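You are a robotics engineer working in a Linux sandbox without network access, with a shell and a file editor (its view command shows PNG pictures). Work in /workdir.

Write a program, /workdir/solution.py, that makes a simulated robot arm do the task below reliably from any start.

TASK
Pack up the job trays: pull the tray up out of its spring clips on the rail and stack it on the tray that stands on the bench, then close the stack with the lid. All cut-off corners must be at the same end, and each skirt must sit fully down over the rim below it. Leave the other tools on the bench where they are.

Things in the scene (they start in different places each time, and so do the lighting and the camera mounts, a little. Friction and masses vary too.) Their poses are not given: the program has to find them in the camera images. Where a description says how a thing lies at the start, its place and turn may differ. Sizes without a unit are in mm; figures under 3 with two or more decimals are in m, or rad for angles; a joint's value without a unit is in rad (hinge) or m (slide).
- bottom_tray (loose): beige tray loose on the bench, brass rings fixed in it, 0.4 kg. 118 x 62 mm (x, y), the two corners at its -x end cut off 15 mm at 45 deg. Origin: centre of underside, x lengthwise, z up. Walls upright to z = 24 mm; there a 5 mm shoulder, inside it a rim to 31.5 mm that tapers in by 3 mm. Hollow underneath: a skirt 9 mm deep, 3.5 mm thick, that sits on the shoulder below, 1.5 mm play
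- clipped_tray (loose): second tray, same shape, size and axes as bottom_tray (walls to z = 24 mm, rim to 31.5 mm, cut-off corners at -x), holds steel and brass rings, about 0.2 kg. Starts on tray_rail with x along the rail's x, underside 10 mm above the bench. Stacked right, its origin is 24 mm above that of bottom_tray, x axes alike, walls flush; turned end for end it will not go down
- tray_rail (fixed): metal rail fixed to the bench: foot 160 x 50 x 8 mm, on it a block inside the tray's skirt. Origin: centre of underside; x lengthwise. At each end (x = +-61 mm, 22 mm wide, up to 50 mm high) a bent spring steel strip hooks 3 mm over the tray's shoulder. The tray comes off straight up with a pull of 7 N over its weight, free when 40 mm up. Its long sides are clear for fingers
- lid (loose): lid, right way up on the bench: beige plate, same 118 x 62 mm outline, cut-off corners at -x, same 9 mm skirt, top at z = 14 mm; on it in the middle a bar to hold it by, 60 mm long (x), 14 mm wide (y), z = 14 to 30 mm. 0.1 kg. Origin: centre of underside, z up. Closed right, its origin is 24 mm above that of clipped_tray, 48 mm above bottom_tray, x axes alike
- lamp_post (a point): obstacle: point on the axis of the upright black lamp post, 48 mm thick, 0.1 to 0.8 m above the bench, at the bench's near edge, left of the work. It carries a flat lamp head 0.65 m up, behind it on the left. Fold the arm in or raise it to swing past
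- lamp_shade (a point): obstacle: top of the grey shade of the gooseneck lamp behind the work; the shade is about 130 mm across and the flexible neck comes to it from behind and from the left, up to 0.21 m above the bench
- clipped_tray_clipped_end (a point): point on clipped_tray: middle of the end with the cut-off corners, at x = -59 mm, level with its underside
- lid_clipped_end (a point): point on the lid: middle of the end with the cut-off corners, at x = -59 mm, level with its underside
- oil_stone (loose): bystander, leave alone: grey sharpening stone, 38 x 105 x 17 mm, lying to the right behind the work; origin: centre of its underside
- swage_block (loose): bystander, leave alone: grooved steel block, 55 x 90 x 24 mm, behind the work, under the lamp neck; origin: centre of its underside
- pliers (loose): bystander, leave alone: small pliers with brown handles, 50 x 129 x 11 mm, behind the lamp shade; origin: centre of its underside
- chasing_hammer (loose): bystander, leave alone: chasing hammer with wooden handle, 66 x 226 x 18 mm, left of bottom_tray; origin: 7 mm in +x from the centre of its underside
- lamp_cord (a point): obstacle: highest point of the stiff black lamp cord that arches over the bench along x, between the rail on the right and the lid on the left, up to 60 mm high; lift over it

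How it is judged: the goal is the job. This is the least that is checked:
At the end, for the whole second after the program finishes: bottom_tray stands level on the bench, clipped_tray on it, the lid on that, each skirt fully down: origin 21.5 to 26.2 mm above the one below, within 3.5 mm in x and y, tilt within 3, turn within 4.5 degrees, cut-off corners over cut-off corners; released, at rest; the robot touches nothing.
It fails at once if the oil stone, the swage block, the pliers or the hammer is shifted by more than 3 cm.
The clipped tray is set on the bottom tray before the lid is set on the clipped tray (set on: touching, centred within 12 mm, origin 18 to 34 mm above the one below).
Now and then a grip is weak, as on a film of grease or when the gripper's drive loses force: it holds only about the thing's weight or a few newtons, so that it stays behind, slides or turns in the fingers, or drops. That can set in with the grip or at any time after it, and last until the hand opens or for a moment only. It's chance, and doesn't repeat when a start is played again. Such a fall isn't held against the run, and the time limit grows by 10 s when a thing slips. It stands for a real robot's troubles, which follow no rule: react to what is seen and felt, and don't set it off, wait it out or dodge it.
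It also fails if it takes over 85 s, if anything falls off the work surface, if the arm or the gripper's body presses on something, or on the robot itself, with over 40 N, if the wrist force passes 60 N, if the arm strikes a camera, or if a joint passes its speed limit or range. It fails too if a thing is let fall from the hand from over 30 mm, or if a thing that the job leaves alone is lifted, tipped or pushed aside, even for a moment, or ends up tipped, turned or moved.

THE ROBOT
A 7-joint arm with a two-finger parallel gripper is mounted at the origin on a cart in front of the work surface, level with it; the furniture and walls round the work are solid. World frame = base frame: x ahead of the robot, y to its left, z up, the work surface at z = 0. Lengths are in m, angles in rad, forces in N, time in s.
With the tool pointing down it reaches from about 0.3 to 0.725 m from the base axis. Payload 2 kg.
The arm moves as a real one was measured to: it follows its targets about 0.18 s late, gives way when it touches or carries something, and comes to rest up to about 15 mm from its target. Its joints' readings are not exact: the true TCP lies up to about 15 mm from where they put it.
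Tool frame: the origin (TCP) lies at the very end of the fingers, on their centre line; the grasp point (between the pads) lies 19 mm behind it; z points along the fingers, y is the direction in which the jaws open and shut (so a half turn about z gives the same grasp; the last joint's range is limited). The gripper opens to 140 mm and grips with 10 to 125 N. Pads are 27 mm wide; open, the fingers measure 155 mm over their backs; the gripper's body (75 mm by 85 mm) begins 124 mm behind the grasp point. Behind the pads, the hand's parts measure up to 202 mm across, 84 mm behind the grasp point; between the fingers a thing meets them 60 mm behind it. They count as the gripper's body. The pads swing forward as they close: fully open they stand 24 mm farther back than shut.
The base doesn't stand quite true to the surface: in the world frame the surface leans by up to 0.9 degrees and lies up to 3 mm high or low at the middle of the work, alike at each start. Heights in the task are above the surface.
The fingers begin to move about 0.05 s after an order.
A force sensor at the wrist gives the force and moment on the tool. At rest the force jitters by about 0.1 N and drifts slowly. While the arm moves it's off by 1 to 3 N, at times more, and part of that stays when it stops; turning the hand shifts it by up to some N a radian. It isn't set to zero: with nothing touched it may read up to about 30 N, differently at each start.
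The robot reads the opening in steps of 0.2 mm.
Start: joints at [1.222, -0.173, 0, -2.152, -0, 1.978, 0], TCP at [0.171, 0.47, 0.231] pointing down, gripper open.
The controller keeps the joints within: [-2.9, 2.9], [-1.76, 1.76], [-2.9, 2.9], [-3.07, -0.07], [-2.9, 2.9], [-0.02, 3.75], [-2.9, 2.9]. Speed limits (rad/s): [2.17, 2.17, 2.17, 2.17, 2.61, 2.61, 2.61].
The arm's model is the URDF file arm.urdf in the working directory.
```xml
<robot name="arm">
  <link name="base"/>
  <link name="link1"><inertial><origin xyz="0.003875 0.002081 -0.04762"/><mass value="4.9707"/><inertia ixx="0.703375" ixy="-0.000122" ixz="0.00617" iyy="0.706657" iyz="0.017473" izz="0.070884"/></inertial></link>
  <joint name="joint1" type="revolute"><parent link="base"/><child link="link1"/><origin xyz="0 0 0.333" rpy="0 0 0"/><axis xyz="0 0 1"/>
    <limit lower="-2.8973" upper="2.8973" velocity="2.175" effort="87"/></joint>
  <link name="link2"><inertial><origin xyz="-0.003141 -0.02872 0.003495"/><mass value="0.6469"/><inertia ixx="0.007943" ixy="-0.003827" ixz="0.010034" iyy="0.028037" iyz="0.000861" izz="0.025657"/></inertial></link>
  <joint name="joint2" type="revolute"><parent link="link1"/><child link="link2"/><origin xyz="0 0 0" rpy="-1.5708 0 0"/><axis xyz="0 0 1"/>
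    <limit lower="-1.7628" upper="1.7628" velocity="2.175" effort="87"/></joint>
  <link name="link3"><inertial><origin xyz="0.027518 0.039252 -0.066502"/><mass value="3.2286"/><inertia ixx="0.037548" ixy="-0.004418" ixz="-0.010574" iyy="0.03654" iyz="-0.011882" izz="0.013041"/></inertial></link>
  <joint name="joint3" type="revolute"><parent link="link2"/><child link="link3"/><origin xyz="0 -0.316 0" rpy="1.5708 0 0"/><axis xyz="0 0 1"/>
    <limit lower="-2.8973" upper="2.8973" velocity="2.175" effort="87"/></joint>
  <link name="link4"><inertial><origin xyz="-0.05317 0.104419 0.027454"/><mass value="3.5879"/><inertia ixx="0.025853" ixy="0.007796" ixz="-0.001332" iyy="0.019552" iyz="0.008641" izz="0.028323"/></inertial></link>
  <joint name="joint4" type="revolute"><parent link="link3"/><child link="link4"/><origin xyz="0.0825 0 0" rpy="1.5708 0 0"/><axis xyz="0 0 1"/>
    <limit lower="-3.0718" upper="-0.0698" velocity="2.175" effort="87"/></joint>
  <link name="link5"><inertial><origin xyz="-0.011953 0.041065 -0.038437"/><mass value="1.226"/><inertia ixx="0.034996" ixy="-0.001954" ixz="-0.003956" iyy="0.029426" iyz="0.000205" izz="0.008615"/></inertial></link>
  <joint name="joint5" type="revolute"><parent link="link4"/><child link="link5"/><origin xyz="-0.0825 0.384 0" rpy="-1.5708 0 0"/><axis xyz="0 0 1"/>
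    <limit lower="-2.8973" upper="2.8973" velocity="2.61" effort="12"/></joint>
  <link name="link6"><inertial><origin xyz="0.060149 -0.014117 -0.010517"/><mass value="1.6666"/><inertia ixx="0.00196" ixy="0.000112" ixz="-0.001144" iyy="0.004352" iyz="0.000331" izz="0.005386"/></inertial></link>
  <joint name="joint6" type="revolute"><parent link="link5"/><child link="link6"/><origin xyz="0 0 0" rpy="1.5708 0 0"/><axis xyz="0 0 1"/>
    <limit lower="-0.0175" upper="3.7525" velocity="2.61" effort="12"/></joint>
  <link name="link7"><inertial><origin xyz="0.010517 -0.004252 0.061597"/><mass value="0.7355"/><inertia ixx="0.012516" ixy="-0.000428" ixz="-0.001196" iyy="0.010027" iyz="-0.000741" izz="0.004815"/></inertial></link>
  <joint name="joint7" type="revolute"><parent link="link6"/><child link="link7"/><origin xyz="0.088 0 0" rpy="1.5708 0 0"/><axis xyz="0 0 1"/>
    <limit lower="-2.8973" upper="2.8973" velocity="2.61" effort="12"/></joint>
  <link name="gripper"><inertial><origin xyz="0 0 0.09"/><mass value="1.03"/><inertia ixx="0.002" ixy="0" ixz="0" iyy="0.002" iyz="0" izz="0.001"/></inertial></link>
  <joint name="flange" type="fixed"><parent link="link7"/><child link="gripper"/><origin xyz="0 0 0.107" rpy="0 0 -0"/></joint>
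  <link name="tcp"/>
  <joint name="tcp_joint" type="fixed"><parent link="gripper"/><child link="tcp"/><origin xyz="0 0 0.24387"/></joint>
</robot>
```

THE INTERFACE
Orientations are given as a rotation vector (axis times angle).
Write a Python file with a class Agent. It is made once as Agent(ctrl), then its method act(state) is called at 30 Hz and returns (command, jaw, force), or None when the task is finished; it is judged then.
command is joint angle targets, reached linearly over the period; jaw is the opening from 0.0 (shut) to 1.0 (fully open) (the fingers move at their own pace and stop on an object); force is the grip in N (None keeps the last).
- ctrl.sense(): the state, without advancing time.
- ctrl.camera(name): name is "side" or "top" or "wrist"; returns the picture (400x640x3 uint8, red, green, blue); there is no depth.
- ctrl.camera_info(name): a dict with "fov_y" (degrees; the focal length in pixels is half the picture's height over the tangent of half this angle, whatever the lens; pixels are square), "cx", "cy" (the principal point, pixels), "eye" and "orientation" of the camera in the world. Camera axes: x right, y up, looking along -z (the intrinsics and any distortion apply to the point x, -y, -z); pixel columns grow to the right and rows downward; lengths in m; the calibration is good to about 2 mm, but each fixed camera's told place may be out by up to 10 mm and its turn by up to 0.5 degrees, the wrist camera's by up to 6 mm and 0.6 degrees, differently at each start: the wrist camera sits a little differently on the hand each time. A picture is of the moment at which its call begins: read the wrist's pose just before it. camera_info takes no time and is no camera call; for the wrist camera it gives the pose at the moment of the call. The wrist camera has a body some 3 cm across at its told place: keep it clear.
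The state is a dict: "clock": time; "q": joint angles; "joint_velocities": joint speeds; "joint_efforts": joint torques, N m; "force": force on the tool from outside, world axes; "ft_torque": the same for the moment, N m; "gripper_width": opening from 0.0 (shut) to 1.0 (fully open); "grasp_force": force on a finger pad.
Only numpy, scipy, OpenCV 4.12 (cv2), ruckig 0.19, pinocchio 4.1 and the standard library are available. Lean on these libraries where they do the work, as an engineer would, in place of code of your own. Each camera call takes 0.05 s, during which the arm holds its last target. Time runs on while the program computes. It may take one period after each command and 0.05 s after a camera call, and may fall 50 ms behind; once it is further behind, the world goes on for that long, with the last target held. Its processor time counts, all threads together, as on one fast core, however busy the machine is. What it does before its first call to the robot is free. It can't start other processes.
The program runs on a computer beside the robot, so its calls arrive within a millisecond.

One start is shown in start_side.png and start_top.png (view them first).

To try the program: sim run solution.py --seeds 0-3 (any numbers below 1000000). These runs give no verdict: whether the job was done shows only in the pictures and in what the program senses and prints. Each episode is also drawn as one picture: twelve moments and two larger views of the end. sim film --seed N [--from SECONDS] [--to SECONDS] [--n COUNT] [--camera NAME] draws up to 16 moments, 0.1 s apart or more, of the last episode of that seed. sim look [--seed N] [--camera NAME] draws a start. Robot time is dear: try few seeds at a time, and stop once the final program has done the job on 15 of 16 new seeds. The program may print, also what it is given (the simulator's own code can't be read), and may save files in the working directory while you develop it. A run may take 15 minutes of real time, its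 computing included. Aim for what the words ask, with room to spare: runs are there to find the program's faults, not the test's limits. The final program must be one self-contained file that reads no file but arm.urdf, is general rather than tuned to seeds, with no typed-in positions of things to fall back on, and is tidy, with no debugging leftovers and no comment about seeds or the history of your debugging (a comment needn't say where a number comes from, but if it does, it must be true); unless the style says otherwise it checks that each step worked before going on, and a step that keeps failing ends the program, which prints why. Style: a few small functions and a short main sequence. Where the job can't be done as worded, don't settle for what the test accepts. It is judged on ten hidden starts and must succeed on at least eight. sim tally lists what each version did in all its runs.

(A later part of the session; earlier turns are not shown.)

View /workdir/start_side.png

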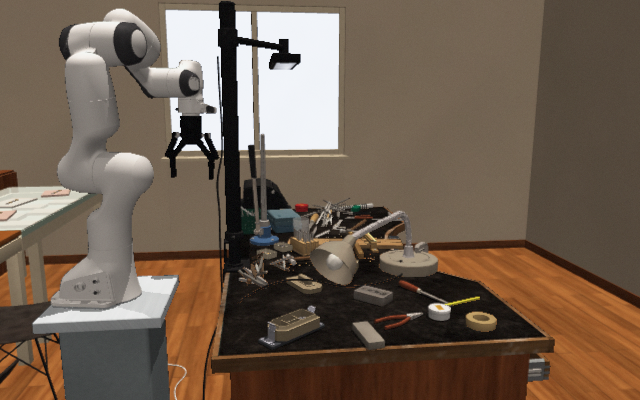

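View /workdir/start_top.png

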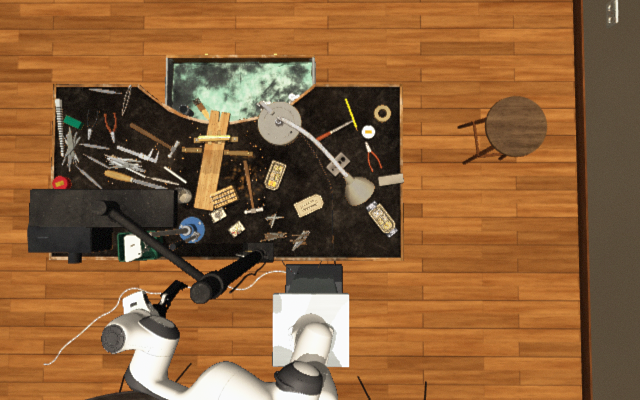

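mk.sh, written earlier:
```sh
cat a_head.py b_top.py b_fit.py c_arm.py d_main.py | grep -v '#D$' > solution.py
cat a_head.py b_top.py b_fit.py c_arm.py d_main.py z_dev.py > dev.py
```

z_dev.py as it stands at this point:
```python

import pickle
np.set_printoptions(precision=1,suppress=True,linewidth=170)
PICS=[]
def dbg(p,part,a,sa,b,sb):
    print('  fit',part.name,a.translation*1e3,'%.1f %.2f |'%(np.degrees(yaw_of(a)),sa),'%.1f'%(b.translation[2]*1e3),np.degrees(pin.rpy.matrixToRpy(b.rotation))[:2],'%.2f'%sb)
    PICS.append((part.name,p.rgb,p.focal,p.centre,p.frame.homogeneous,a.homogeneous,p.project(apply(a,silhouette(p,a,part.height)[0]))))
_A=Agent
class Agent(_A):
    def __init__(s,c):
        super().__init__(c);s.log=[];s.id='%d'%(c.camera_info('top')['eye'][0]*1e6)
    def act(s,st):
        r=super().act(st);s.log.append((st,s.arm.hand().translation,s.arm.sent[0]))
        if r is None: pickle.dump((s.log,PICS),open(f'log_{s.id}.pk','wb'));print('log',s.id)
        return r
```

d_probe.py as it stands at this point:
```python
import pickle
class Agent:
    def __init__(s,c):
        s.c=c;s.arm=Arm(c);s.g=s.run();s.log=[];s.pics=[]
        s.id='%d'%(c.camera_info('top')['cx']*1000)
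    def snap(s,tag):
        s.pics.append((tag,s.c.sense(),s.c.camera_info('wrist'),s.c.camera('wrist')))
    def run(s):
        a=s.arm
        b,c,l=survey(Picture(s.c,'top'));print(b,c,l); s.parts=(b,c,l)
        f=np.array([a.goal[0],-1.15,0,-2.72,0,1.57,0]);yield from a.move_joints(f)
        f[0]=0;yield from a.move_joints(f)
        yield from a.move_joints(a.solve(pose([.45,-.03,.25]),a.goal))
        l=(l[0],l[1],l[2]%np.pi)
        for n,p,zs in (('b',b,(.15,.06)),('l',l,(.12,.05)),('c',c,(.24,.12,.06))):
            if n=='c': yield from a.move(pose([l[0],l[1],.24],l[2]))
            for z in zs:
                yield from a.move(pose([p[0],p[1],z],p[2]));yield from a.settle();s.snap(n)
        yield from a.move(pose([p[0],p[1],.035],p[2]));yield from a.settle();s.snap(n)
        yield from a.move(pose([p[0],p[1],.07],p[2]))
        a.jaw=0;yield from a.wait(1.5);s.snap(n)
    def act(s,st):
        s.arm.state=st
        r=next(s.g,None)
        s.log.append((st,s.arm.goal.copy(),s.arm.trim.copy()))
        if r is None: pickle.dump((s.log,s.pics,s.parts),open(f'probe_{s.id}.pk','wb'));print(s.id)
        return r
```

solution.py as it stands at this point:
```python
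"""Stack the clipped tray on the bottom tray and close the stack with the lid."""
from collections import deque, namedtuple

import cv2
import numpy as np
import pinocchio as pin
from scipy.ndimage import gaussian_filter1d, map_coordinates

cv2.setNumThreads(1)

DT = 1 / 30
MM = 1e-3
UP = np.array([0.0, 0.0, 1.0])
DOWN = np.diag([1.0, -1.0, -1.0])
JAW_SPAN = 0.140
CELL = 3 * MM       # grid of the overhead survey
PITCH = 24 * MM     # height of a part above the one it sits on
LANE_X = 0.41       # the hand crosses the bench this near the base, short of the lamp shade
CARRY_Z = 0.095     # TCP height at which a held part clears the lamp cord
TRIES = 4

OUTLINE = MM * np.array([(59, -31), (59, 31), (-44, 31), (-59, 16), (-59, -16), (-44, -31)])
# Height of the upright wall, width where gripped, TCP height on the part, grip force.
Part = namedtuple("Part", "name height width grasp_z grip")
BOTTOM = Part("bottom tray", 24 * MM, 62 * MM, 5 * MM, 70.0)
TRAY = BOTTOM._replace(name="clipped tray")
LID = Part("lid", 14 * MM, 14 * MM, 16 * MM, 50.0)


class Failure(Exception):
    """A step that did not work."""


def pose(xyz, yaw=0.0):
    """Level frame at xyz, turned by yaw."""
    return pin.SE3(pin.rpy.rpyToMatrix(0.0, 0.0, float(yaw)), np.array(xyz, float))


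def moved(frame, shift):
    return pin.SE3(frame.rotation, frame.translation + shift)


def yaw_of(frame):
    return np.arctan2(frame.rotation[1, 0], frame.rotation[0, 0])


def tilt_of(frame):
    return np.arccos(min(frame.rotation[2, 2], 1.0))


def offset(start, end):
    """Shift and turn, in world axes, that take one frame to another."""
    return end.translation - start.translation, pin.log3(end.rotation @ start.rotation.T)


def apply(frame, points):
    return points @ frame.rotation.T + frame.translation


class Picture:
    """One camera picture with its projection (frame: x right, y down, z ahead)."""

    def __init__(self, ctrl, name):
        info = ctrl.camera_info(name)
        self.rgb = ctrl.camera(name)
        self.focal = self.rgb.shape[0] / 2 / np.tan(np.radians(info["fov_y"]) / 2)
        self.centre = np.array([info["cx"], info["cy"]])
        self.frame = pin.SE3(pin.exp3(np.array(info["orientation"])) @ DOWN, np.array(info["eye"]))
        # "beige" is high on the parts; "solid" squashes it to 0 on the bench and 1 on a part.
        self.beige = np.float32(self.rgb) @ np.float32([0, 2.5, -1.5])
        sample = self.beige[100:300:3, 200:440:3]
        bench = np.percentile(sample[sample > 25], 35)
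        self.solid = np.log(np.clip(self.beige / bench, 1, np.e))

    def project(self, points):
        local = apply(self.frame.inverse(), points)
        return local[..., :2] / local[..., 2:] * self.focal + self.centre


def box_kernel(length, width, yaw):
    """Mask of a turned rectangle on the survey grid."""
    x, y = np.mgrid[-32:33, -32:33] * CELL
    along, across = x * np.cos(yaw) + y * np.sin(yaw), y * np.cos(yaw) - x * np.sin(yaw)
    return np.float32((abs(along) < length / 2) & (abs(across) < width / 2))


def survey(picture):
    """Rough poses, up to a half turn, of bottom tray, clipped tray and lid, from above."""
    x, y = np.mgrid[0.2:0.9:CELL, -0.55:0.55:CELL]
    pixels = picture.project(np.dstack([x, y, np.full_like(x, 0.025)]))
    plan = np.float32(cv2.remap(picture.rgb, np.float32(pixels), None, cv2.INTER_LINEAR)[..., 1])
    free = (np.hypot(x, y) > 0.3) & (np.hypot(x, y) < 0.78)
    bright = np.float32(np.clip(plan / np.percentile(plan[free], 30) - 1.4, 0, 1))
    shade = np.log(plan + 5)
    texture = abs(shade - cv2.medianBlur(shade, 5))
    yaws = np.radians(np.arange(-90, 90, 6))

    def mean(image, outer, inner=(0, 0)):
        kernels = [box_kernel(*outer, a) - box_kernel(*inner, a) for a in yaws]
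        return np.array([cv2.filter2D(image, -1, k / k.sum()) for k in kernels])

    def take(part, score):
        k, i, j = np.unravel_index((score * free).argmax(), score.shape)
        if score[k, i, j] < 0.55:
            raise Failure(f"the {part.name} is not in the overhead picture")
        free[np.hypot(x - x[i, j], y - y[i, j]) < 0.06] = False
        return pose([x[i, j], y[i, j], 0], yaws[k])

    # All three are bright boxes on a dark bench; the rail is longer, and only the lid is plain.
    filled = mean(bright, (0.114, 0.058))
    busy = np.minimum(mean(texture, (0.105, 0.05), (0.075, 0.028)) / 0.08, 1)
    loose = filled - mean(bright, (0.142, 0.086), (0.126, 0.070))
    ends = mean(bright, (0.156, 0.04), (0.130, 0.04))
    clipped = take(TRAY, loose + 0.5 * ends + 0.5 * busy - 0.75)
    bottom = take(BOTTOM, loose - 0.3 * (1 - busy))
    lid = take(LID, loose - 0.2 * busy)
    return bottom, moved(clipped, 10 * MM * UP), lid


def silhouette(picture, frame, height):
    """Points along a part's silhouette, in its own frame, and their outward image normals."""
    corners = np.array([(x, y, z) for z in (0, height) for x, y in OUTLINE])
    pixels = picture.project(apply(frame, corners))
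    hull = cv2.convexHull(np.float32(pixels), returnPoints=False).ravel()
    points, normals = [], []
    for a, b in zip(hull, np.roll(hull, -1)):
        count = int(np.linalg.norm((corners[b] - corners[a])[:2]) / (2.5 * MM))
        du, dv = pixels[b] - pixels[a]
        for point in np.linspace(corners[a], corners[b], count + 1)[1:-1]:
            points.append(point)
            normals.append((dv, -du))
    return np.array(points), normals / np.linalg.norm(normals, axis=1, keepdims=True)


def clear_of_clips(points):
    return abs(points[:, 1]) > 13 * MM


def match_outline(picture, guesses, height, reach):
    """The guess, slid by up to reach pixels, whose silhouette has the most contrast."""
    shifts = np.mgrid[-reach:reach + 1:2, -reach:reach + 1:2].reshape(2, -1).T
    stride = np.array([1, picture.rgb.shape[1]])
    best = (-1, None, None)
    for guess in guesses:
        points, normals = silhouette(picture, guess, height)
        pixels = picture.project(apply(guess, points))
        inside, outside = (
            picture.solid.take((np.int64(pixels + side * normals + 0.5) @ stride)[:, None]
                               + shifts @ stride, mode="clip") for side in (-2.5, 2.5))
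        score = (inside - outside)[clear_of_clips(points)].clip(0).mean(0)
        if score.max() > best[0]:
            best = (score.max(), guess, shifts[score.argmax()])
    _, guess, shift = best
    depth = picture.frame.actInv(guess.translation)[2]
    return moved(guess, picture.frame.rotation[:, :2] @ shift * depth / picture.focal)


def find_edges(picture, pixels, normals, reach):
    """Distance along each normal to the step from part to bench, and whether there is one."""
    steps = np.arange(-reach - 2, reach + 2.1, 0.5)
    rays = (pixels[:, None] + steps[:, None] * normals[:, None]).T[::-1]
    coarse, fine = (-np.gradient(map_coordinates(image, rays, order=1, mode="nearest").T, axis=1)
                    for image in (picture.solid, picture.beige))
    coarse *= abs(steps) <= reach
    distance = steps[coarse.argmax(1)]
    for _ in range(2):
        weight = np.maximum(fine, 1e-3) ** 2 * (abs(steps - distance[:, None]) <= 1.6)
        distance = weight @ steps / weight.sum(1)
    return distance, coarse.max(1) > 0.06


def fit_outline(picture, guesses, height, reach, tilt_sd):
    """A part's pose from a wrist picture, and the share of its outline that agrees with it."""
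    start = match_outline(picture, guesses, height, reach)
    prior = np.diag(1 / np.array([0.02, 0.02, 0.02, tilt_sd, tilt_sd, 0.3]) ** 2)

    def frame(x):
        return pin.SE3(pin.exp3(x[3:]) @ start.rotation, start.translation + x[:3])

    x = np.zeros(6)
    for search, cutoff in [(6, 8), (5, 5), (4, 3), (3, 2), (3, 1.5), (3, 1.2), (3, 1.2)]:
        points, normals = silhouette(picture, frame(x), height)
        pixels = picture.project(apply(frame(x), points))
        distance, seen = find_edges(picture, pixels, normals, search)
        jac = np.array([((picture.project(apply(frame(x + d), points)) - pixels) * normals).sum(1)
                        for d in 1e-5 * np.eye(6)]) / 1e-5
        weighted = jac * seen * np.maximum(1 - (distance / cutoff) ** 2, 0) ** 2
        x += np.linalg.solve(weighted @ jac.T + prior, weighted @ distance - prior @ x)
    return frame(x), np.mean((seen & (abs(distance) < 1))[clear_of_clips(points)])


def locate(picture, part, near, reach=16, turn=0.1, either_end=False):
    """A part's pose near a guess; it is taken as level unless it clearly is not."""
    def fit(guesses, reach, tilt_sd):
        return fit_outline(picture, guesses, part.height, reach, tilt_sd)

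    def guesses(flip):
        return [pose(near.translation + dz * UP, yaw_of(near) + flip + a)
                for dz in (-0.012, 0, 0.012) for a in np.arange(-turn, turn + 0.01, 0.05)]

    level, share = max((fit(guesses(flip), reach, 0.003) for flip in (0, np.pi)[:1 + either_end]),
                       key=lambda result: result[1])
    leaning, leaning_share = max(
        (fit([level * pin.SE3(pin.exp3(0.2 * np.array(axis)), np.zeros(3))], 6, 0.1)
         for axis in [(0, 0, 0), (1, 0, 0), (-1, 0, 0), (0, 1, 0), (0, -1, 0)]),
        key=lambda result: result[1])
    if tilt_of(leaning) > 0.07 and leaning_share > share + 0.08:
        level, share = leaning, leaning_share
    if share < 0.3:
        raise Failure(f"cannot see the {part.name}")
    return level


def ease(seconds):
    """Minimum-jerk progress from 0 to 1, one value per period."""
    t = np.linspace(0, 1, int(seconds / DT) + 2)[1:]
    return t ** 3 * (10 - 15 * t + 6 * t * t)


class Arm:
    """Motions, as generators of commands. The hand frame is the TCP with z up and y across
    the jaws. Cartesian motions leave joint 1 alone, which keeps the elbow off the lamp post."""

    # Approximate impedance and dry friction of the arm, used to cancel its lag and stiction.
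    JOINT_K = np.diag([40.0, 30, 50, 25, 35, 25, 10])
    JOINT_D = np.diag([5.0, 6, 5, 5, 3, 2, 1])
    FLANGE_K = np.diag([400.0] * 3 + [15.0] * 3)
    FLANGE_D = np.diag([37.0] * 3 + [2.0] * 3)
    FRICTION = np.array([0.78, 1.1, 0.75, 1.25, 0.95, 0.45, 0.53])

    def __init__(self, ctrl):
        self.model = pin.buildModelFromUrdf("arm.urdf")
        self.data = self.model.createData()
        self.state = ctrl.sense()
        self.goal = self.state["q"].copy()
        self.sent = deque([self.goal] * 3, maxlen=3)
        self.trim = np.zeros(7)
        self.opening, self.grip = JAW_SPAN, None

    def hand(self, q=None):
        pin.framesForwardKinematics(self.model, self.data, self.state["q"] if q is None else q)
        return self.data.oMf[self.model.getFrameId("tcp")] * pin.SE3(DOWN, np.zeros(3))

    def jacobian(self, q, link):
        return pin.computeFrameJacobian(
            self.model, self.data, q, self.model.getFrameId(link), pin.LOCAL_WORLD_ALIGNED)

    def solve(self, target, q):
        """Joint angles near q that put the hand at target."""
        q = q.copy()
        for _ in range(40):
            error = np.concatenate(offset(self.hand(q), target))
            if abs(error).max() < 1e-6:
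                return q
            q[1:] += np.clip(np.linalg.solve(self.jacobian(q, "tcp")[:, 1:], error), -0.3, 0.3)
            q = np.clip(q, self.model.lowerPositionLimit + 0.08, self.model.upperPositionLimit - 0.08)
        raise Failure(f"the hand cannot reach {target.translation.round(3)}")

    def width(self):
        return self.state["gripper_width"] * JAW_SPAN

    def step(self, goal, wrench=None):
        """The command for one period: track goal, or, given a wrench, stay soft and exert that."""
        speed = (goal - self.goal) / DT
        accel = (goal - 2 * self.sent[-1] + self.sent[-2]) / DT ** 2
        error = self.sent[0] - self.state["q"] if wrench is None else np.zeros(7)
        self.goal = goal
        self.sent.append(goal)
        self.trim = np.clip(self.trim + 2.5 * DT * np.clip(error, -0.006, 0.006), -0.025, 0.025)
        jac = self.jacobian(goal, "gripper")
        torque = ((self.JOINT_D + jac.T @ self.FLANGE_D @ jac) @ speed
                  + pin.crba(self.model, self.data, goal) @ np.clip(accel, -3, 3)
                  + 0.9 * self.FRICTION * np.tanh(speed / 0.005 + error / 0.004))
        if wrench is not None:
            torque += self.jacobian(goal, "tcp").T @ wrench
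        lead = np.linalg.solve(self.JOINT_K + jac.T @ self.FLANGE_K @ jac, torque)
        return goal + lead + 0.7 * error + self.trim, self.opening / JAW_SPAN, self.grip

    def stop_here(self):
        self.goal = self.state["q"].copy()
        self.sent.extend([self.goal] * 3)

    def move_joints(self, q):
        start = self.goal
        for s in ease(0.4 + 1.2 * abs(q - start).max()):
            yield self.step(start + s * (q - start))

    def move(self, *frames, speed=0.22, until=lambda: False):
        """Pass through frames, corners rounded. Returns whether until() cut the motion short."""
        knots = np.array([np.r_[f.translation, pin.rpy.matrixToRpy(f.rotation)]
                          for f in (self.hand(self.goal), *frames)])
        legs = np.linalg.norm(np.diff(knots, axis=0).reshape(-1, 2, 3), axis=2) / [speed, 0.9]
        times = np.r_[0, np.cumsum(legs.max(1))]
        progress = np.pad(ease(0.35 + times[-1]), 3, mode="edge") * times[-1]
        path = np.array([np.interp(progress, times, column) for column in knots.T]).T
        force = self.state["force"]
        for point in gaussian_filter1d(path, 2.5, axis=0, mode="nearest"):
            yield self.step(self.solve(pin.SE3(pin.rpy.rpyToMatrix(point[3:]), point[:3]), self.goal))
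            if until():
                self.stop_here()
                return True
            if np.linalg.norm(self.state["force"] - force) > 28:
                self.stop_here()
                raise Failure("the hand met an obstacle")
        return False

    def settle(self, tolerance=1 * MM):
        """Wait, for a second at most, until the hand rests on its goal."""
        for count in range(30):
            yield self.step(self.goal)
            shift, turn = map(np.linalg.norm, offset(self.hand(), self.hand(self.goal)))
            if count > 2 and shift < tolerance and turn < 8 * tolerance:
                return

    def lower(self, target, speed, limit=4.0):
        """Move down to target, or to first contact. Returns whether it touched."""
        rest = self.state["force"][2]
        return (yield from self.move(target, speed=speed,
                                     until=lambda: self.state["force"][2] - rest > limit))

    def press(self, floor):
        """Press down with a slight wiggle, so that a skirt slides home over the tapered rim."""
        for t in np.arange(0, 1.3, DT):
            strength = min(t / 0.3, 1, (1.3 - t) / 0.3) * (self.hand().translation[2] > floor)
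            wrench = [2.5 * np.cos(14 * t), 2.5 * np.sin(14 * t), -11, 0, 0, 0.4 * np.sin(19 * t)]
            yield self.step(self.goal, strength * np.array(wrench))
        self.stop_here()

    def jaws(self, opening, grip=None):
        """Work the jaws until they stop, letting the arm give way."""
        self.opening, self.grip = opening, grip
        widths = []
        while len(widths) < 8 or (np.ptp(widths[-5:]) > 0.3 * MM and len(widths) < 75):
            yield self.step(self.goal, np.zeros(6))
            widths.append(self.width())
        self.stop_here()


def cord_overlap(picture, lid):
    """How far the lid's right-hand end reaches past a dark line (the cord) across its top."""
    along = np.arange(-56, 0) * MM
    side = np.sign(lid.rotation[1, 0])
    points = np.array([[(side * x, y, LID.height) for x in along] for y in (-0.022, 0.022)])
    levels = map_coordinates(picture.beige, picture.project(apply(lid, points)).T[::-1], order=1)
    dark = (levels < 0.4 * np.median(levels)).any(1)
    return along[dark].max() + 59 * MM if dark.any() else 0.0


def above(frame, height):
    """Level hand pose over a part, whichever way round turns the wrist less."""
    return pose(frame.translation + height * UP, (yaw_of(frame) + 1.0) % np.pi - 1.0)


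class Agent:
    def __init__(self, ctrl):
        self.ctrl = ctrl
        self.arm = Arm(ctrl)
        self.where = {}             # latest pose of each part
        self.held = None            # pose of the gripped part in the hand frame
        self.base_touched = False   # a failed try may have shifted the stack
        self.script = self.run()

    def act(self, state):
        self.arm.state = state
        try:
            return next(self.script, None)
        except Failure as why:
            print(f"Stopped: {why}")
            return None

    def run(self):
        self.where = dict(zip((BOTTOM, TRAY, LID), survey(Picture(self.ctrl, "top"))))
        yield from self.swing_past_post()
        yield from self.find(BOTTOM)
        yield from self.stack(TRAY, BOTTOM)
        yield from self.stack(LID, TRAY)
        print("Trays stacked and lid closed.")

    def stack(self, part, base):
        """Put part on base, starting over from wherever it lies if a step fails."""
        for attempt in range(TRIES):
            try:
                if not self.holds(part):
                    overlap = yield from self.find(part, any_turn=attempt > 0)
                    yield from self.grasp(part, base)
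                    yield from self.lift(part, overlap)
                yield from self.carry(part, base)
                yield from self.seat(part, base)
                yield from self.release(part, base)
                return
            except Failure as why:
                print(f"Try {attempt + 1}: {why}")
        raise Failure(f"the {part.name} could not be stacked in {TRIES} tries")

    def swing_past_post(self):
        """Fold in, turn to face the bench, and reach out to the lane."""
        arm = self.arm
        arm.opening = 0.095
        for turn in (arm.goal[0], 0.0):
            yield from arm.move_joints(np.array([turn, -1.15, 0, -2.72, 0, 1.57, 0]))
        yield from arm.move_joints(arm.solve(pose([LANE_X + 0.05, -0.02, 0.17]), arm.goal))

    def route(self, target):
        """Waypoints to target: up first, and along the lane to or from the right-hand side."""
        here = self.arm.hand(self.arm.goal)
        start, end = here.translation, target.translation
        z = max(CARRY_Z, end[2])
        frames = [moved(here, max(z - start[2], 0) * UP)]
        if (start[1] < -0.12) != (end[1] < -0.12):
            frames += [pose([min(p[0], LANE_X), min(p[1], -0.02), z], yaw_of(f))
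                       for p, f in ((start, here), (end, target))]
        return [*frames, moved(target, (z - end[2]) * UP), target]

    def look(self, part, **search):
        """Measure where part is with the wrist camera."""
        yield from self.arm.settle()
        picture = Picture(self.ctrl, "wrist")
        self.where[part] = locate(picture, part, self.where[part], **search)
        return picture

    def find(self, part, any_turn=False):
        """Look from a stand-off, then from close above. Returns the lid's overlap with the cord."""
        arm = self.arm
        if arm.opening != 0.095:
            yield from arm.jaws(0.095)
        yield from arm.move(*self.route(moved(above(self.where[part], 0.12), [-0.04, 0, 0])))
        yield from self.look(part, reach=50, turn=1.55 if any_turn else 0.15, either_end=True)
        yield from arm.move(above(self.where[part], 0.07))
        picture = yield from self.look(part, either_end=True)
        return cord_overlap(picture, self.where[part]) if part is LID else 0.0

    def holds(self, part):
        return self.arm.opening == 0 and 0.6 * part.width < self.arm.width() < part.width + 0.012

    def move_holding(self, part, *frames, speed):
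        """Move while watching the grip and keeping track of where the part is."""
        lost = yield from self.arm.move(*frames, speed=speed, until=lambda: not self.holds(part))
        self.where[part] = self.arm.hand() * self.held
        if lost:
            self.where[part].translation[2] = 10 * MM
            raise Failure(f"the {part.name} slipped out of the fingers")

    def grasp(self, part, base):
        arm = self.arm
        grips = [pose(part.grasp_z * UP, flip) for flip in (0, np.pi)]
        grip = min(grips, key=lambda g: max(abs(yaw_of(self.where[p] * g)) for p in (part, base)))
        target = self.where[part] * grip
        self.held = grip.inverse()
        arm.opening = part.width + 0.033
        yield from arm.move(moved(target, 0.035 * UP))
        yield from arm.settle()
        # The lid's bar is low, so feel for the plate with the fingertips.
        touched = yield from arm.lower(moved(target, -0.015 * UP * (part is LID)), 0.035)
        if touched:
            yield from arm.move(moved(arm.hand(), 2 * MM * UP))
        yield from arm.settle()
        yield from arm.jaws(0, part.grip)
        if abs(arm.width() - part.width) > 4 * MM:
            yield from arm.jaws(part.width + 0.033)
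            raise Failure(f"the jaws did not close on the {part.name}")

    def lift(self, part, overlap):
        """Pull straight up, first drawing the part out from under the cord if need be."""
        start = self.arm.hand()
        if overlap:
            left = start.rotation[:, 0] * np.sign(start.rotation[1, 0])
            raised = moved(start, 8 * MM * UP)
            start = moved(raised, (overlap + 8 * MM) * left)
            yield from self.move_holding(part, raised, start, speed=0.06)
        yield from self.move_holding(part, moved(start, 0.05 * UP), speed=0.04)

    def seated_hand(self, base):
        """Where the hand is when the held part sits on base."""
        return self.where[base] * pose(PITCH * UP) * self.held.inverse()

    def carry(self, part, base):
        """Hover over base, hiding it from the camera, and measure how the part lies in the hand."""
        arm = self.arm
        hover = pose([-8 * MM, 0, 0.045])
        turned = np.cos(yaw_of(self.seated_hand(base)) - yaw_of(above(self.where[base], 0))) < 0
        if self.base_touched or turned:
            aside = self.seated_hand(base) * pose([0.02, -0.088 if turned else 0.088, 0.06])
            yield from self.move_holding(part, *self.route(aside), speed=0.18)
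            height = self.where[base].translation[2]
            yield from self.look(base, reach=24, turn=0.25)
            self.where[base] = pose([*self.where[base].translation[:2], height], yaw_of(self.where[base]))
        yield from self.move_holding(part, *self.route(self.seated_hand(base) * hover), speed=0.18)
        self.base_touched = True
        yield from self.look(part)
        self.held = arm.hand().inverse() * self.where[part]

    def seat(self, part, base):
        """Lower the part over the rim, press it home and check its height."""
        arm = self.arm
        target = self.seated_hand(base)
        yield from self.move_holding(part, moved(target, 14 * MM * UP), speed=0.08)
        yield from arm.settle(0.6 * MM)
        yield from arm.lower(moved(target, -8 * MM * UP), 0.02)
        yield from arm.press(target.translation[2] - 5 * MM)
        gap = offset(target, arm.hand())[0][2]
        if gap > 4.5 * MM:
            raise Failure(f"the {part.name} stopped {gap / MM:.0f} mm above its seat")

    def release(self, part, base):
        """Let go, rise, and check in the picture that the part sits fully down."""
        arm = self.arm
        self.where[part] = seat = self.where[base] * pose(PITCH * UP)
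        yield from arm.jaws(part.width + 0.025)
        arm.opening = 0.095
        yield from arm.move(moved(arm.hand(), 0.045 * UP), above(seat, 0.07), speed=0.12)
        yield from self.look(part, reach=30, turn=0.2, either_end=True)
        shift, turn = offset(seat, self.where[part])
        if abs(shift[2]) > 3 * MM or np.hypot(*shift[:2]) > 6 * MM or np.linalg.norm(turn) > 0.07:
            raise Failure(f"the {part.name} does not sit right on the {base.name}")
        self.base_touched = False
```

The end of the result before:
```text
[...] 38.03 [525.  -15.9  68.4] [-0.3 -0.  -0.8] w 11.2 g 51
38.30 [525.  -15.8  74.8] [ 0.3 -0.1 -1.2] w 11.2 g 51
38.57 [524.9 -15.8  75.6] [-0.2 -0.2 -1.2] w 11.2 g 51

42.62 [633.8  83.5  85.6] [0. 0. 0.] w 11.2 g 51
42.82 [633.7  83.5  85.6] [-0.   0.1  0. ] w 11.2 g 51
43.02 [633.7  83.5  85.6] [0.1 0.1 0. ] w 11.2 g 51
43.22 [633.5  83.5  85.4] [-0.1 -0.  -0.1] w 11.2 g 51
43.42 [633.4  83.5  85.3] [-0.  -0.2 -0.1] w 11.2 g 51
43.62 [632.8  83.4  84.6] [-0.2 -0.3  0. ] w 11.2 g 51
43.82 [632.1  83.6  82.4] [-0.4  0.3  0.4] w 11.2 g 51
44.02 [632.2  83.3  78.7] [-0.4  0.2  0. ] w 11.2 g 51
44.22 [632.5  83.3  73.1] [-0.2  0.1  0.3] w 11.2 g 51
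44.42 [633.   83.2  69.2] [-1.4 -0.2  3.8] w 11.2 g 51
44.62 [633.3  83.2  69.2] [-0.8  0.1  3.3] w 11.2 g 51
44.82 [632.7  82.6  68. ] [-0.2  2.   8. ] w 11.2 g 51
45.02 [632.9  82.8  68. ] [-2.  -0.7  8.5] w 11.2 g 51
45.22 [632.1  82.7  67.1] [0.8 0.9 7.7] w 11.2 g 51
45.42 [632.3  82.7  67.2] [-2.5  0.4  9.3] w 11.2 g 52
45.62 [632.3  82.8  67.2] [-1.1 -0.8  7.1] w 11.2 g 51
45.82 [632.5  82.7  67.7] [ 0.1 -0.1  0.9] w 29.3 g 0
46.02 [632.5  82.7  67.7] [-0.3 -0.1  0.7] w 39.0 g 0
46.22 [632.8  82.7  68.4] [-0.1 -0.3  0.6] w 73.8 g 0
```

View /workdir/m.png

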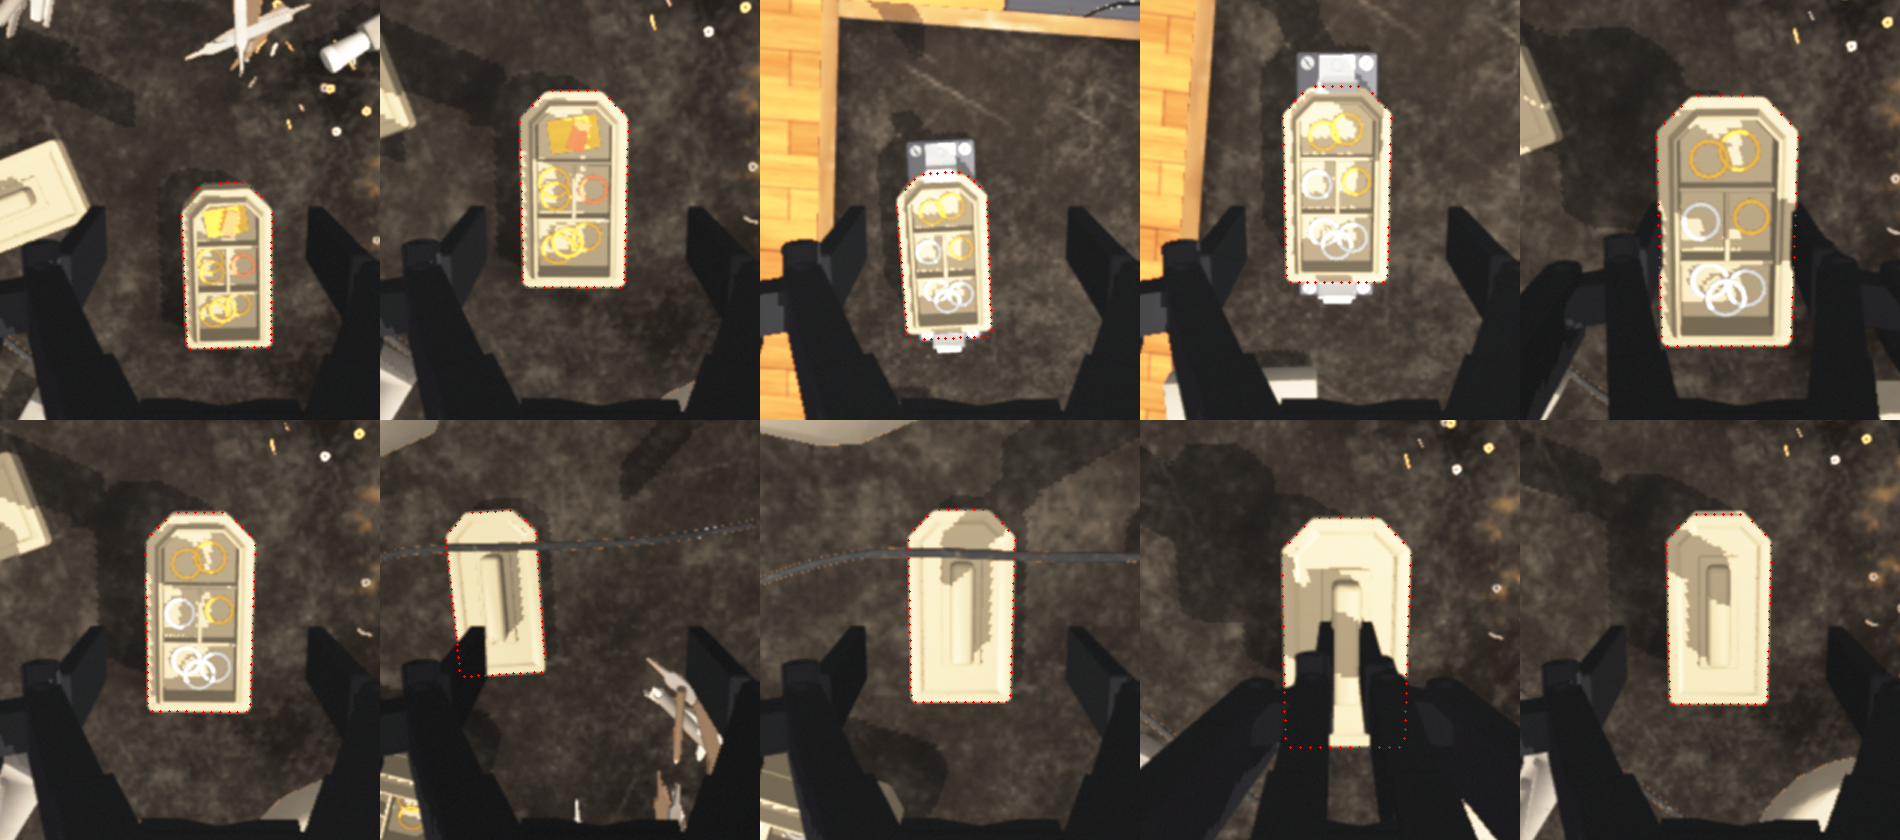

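```bash
cd /workdir; python3 - <<'E'
def sub(f,*ps):
    s=open(f).read()
    for a,b in ps:
        assert a in s,a
        s=s.replace(a,b)
    open(f,'w').write(s)
sub('b_fit.py',('(seen & (abs(distance) < 1))','(seen * np.exp(-2 * distance ** 2))'),('share + 0.08','share + 0.06'),('share < 0.3:','share < 0.28:'))
sub('d_main.py',('abs(arm.width() - part.width) > 4 * MM','not -7 * MM < arm.width() - part.width < 4 * MM'),
('''        yield from arm.move(*self.route(moved(above(self.where[part], 0.12), [-0.04, 0, 0])))
''','''        view = above(self.where[part], 0.12)
        yield from arm.move(*self.route(moved(view, np.array([-0.04, 0, 0]) * on_right(view))))
'''),("(start[1] < -0.12) != (end[1] < -0.12)","on_right(here) != on_right(target)"),
('def above(','''def on_right(frame):
    """Whether frame is on the right-hand side of the bench, where the lamp shade hangs."""
    return frame.translation[1] < -0.12


def above('''))
sub('z_dev.py',('    def act(s,st):','''    def run(s):
        yield from super().run()
        T=above(s.where[LID],0)*pin.SE3(pin.rpy.rpyToMatrix(0,-.8,0),np.array([-.045,0,.055]))
        try:
            yield from s.arm.move(T);yield from s.arm.settle()
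        except Failure as e: print('dev',e)
        PICS.append(('end',s.ctrl.camera('wrist'),[]))
    def act(s,st):'''))
E
sh mk.sh
cat > clr.py <<'E'
exec(open('solution.py').read())
class C:
    def sense(s): return {'q':np.array([0,0,0,-2.2,0,2.2,0.])}
a=Arm(C())
def clr(T):
    try:q=a.solve(T,a.goal)
    except Failure: return 'unreach'
    a.hand(q);o=[]
    for j,p,r in [(5,(0,.08,0),.055),(5,(0,.085,-.08),.04),(5,(0,.06,-.15),.04),(5,(0,0,-.23),.062),(4,(0,0,.05),.065),(4,(0,0,-.05),.065),(4,(-.08,.1,0),.062)]:
        P=a.data.oMi[j].act(np.array(p,float));o.append(np.hypot(P[0]-.323,P[1]-.21)-r-.024)
    return round(min(o),3),q.round(2)
for x,y,z,w in [(.41,-.02,.1,0),(.46,-.02,.17,0),(.48,.07,.12,1.5),(.5,.08,.1,0),(.55,.14,.1,0),(.61,.21,.12,0),(.72,.21,.12,0),(.74,.22,.12,0),(.63,.3,.12,0),(.72,.29,.12,0)]:
    print(x,y,clr(pose([x,y,z],w)),clr(pose([x,y,.048],w)*pin.SE3(pin.rpy.rpyToMatrix(0,-.8,0),np.array([-.045,0,.055]))))
E
python3 clr.py
```

```text
0.41 -0.02 (np.float64(0.068), array([ 0.  , -0.29, -0.05, -2.63, -0.02,  2.34, -0.03])) unreach
0.46 -0.02 (np.float64(0.077), array([ 0.  , -0.24, -0.04, -2.38, -0.01,  2.14, -0.03])) unreach
0.48 0.07 (np.float64(0.011), array([ 0.  , -0.1 ,  0.14, -2.37,  0.02,  2.27, -1.37])) (np.float64(0.176), array([ 0.  ,  0.17, -0.42, -2.28,  0.87,  1.91, -2.45]))
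0.5 0.08 (np.float64(0.008), array([ 0.  , -0.01,  0.16, -2.32,  0.  ,  2.31,  0.16])) unreach
0.55 0.14 (np.float64(0.003), array([ 0.  ,  0.16,  0.26, -2.1 , -0.05,  2.26,  0.29])) unreach
0.61 0.21 (np.float64(0.01), array([ 0.  ,  0.38,  0.37, -1.77, -0.16,  2.11,  0.43])) (np.float64(0.041), array([ 0.  ,  0.01,  0.39, -2.49, -1.99,  2.84,  2.28]))
0.72 0.21 (np.float64(0.055), array([ 0.  ,  0.77,  0.45, -1.16, -0.32,  1.86,  0.43])) (np.float64(0.048), array([ 0.  ,  0.27,  0.3 , -2.18, -1.9 ,  2.86,  2.06]))
0.74 0.22 (np.float64(0.043), array([ 0.  ,  0.91,  0.55, -0.95, -0.44,  1.76,  0.45])) (np.float64(0.045), array([ 0.  ,  0.32,  0.31, -2.12, -1.84,  2.85,  1.99]))
0.63 0.3 (np.float64(0.022), array([ 0.  ,  0.59,  0.57, -1.5 , -0.34,  1.99,  0.63])) (np.float64(-0.052), array([ 0.  ,  0.17,  0.57, -2.34, -1.74,  2.67,  2.11]))
0.72 0.29 (np.float64(0.034), array([ 0.  ,  1.02,  0.83, -0.88, -0.69,  1.68,  0.61])) (np.float64(-0.001), array([ 0.  ,  0.36,  0.48, -2.1 , -1.73,  2.7 ,  1.95]))
```

```bash
cd /workdir; sed -i '/^for x,y,z,w/,$d' clr.py; cat >> clr.py <<'E'
for q1 in (-.5,-.9,-1.2):
  print(q1)
  a.goal=np.array([q1,0,-q1,-2.2,0,2.2,0.])
  for x,y,z,w in [(.4,-.33,.12,0),(.5,-.2,.015,.6),(.41,-.02,.1,0),(.46,-.02,.17,0),(.48,.07,.12,1.5),(.5,-.05,.016,2),(.5,.08,.1,0),(.55,.14,.1,0),(.61,.21,.12,0),(.72,.21,.12,0),(.74,.22,.12,0),(.63,.3,.12,0),(.72,.29,.12,0)]:
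    print(x,y,clr(pose([x,y,z],w)))
E
python3 clr.py
```

```text
-0.5
0.4 -0.33 (np.float64(0.231), array([-0.5 , -0.01, -0.19, -2.26, -0.  ,  2.25, -0.69]))
0.5 -0.2 (np.float64(0.193), array([-0.5 ,  0.23,  0.12, -2.26, -0.04,  2.49, -0.95]))
0.41 -0.02 (np.float64(0.057), array([-0.5 , -0.32,  0.46, -2.63,  0.19,  2.33, -0.19]))
0.46 -0.02 (np.float64(0.059), array([-0.5 , -0.27,  0.44, -2.38,  0.13,  2.14, -0.15]))
0.48 0.07 (np.float64(0.002), array([-0.5 , -0.12,  0.64, -2.37,  0.1 ,  2.27, -1.43]))
0.5 -0.05 (np.float64(0.113), array([-0.5 ,  0.15,  0.39, -2.39, -0.1 ,  2.53, -2.03]))
0.5 0.08 (np.float64(0.007), array([-0.5 , -0.01,  0.66, -2.32,  0.01,  2.31,  0.15]))
0.55 0.14 (np.float64(0.009), array([-0.5 ,  0.22,  0.77, -2.1 , -0.2 ,  2.25,  0.39]))
0.61 0.21 (np.float64(0.048), array([-0.5 ,  0.57,  0.99, -1.74, -0.52,  2.02,  0.65]))
0.72 0.21 unreach
0.74 0.22 unreach
0.63 0.3 unreach
0.72 0.29 unreach
-0.9
0.4 -0.33 (np.float64(0.23), array([-0.9 , -0.01,  0.21, -2.26,  0.  ,  2.25, -0.69]))
0.5 -0.2 (np.float64(0.224), array([-0.9 ,  0.27,  0.52, -2.26, -0.21,  2.48, -0.83]))
0.41 -0.02 (np.float64(0.035), array([-0.9 , -0.43,  0.86, -2.61,  0.43,  2.28, -0.37]))
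0.46 -0.02 (np.float64(0.042), array([-0.9 , -0.35,  0.81, -2.37,  0.3 ,  2.11, -0.27]))
0.48 0.07 (np.float64(-0.011), array([-0.9 , -0.19,  1.03, -2.37,  0.22,  2.26, -1.52]))
0.5 -0.05 (np.float64(0.125), array([-0.9 ,  0.2 ,  0.79, -2.38, -0.25,  2.51, -1.92]))
0.5 0.08 (np.float64(0.006), array([-0.9 , -0.02,  1.06, -2.32,  0.02,  2.31,  0.14]))
0.55 0.14 (np.float64(0.035), array([-0.9 ,  0.42,  1.22, -2.08, -0.49,  2.18,  0.59]))
0.61 0.21 unreach
0.72 0.21 unreach
0.74 0.22 unreach
0.63 0.3 unreach
0.72 0.29 unreach
-1.2
0.4 -0.33 (np.float64(0.229), array([-1.2 , -0.01,  0.51, -2.26,  0.  ,  2.25, -0.69]))
0.5 -0.2 (np.float64(0.25), array([-1.2 ,  0.34,  0.82, -2.25, -0.39,  2.45, -0.71]))
0.41 -0.02 (np.float64(0.009), array([-1.2 , -0.66,  1.14, -2.58,  0.72,  2.13, -0.59]))
0.46 -0.02 (np.float64(0.026), array([-1.2 , -0.52,  1.07, -2.36,  0.51,  2.03, -0.44]))
0.48 0.07 (np.float64(-0.029), array([-1.2 , -0.39,  1.3 , -2.35,  0.47,  2.19, -1.7 ]))
0.5 -0.05 (np.float64(0.135), array([-1.2 ,  0.31,  1.08, -2.37, -0.45,  2.47, -1.78]))
0.5 0.08 (np.float64(0.002), array([-1.2 , -0.04,  1.36, -2.32,  0.06,  2.31,  0.12]))
0.55 0.14 unreach
0.61 0.21 unreach
0.72 0.21 unreach
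0.74 0.22 unreach
0.63 0.3 unreach
0.72 0.29 unreach
```

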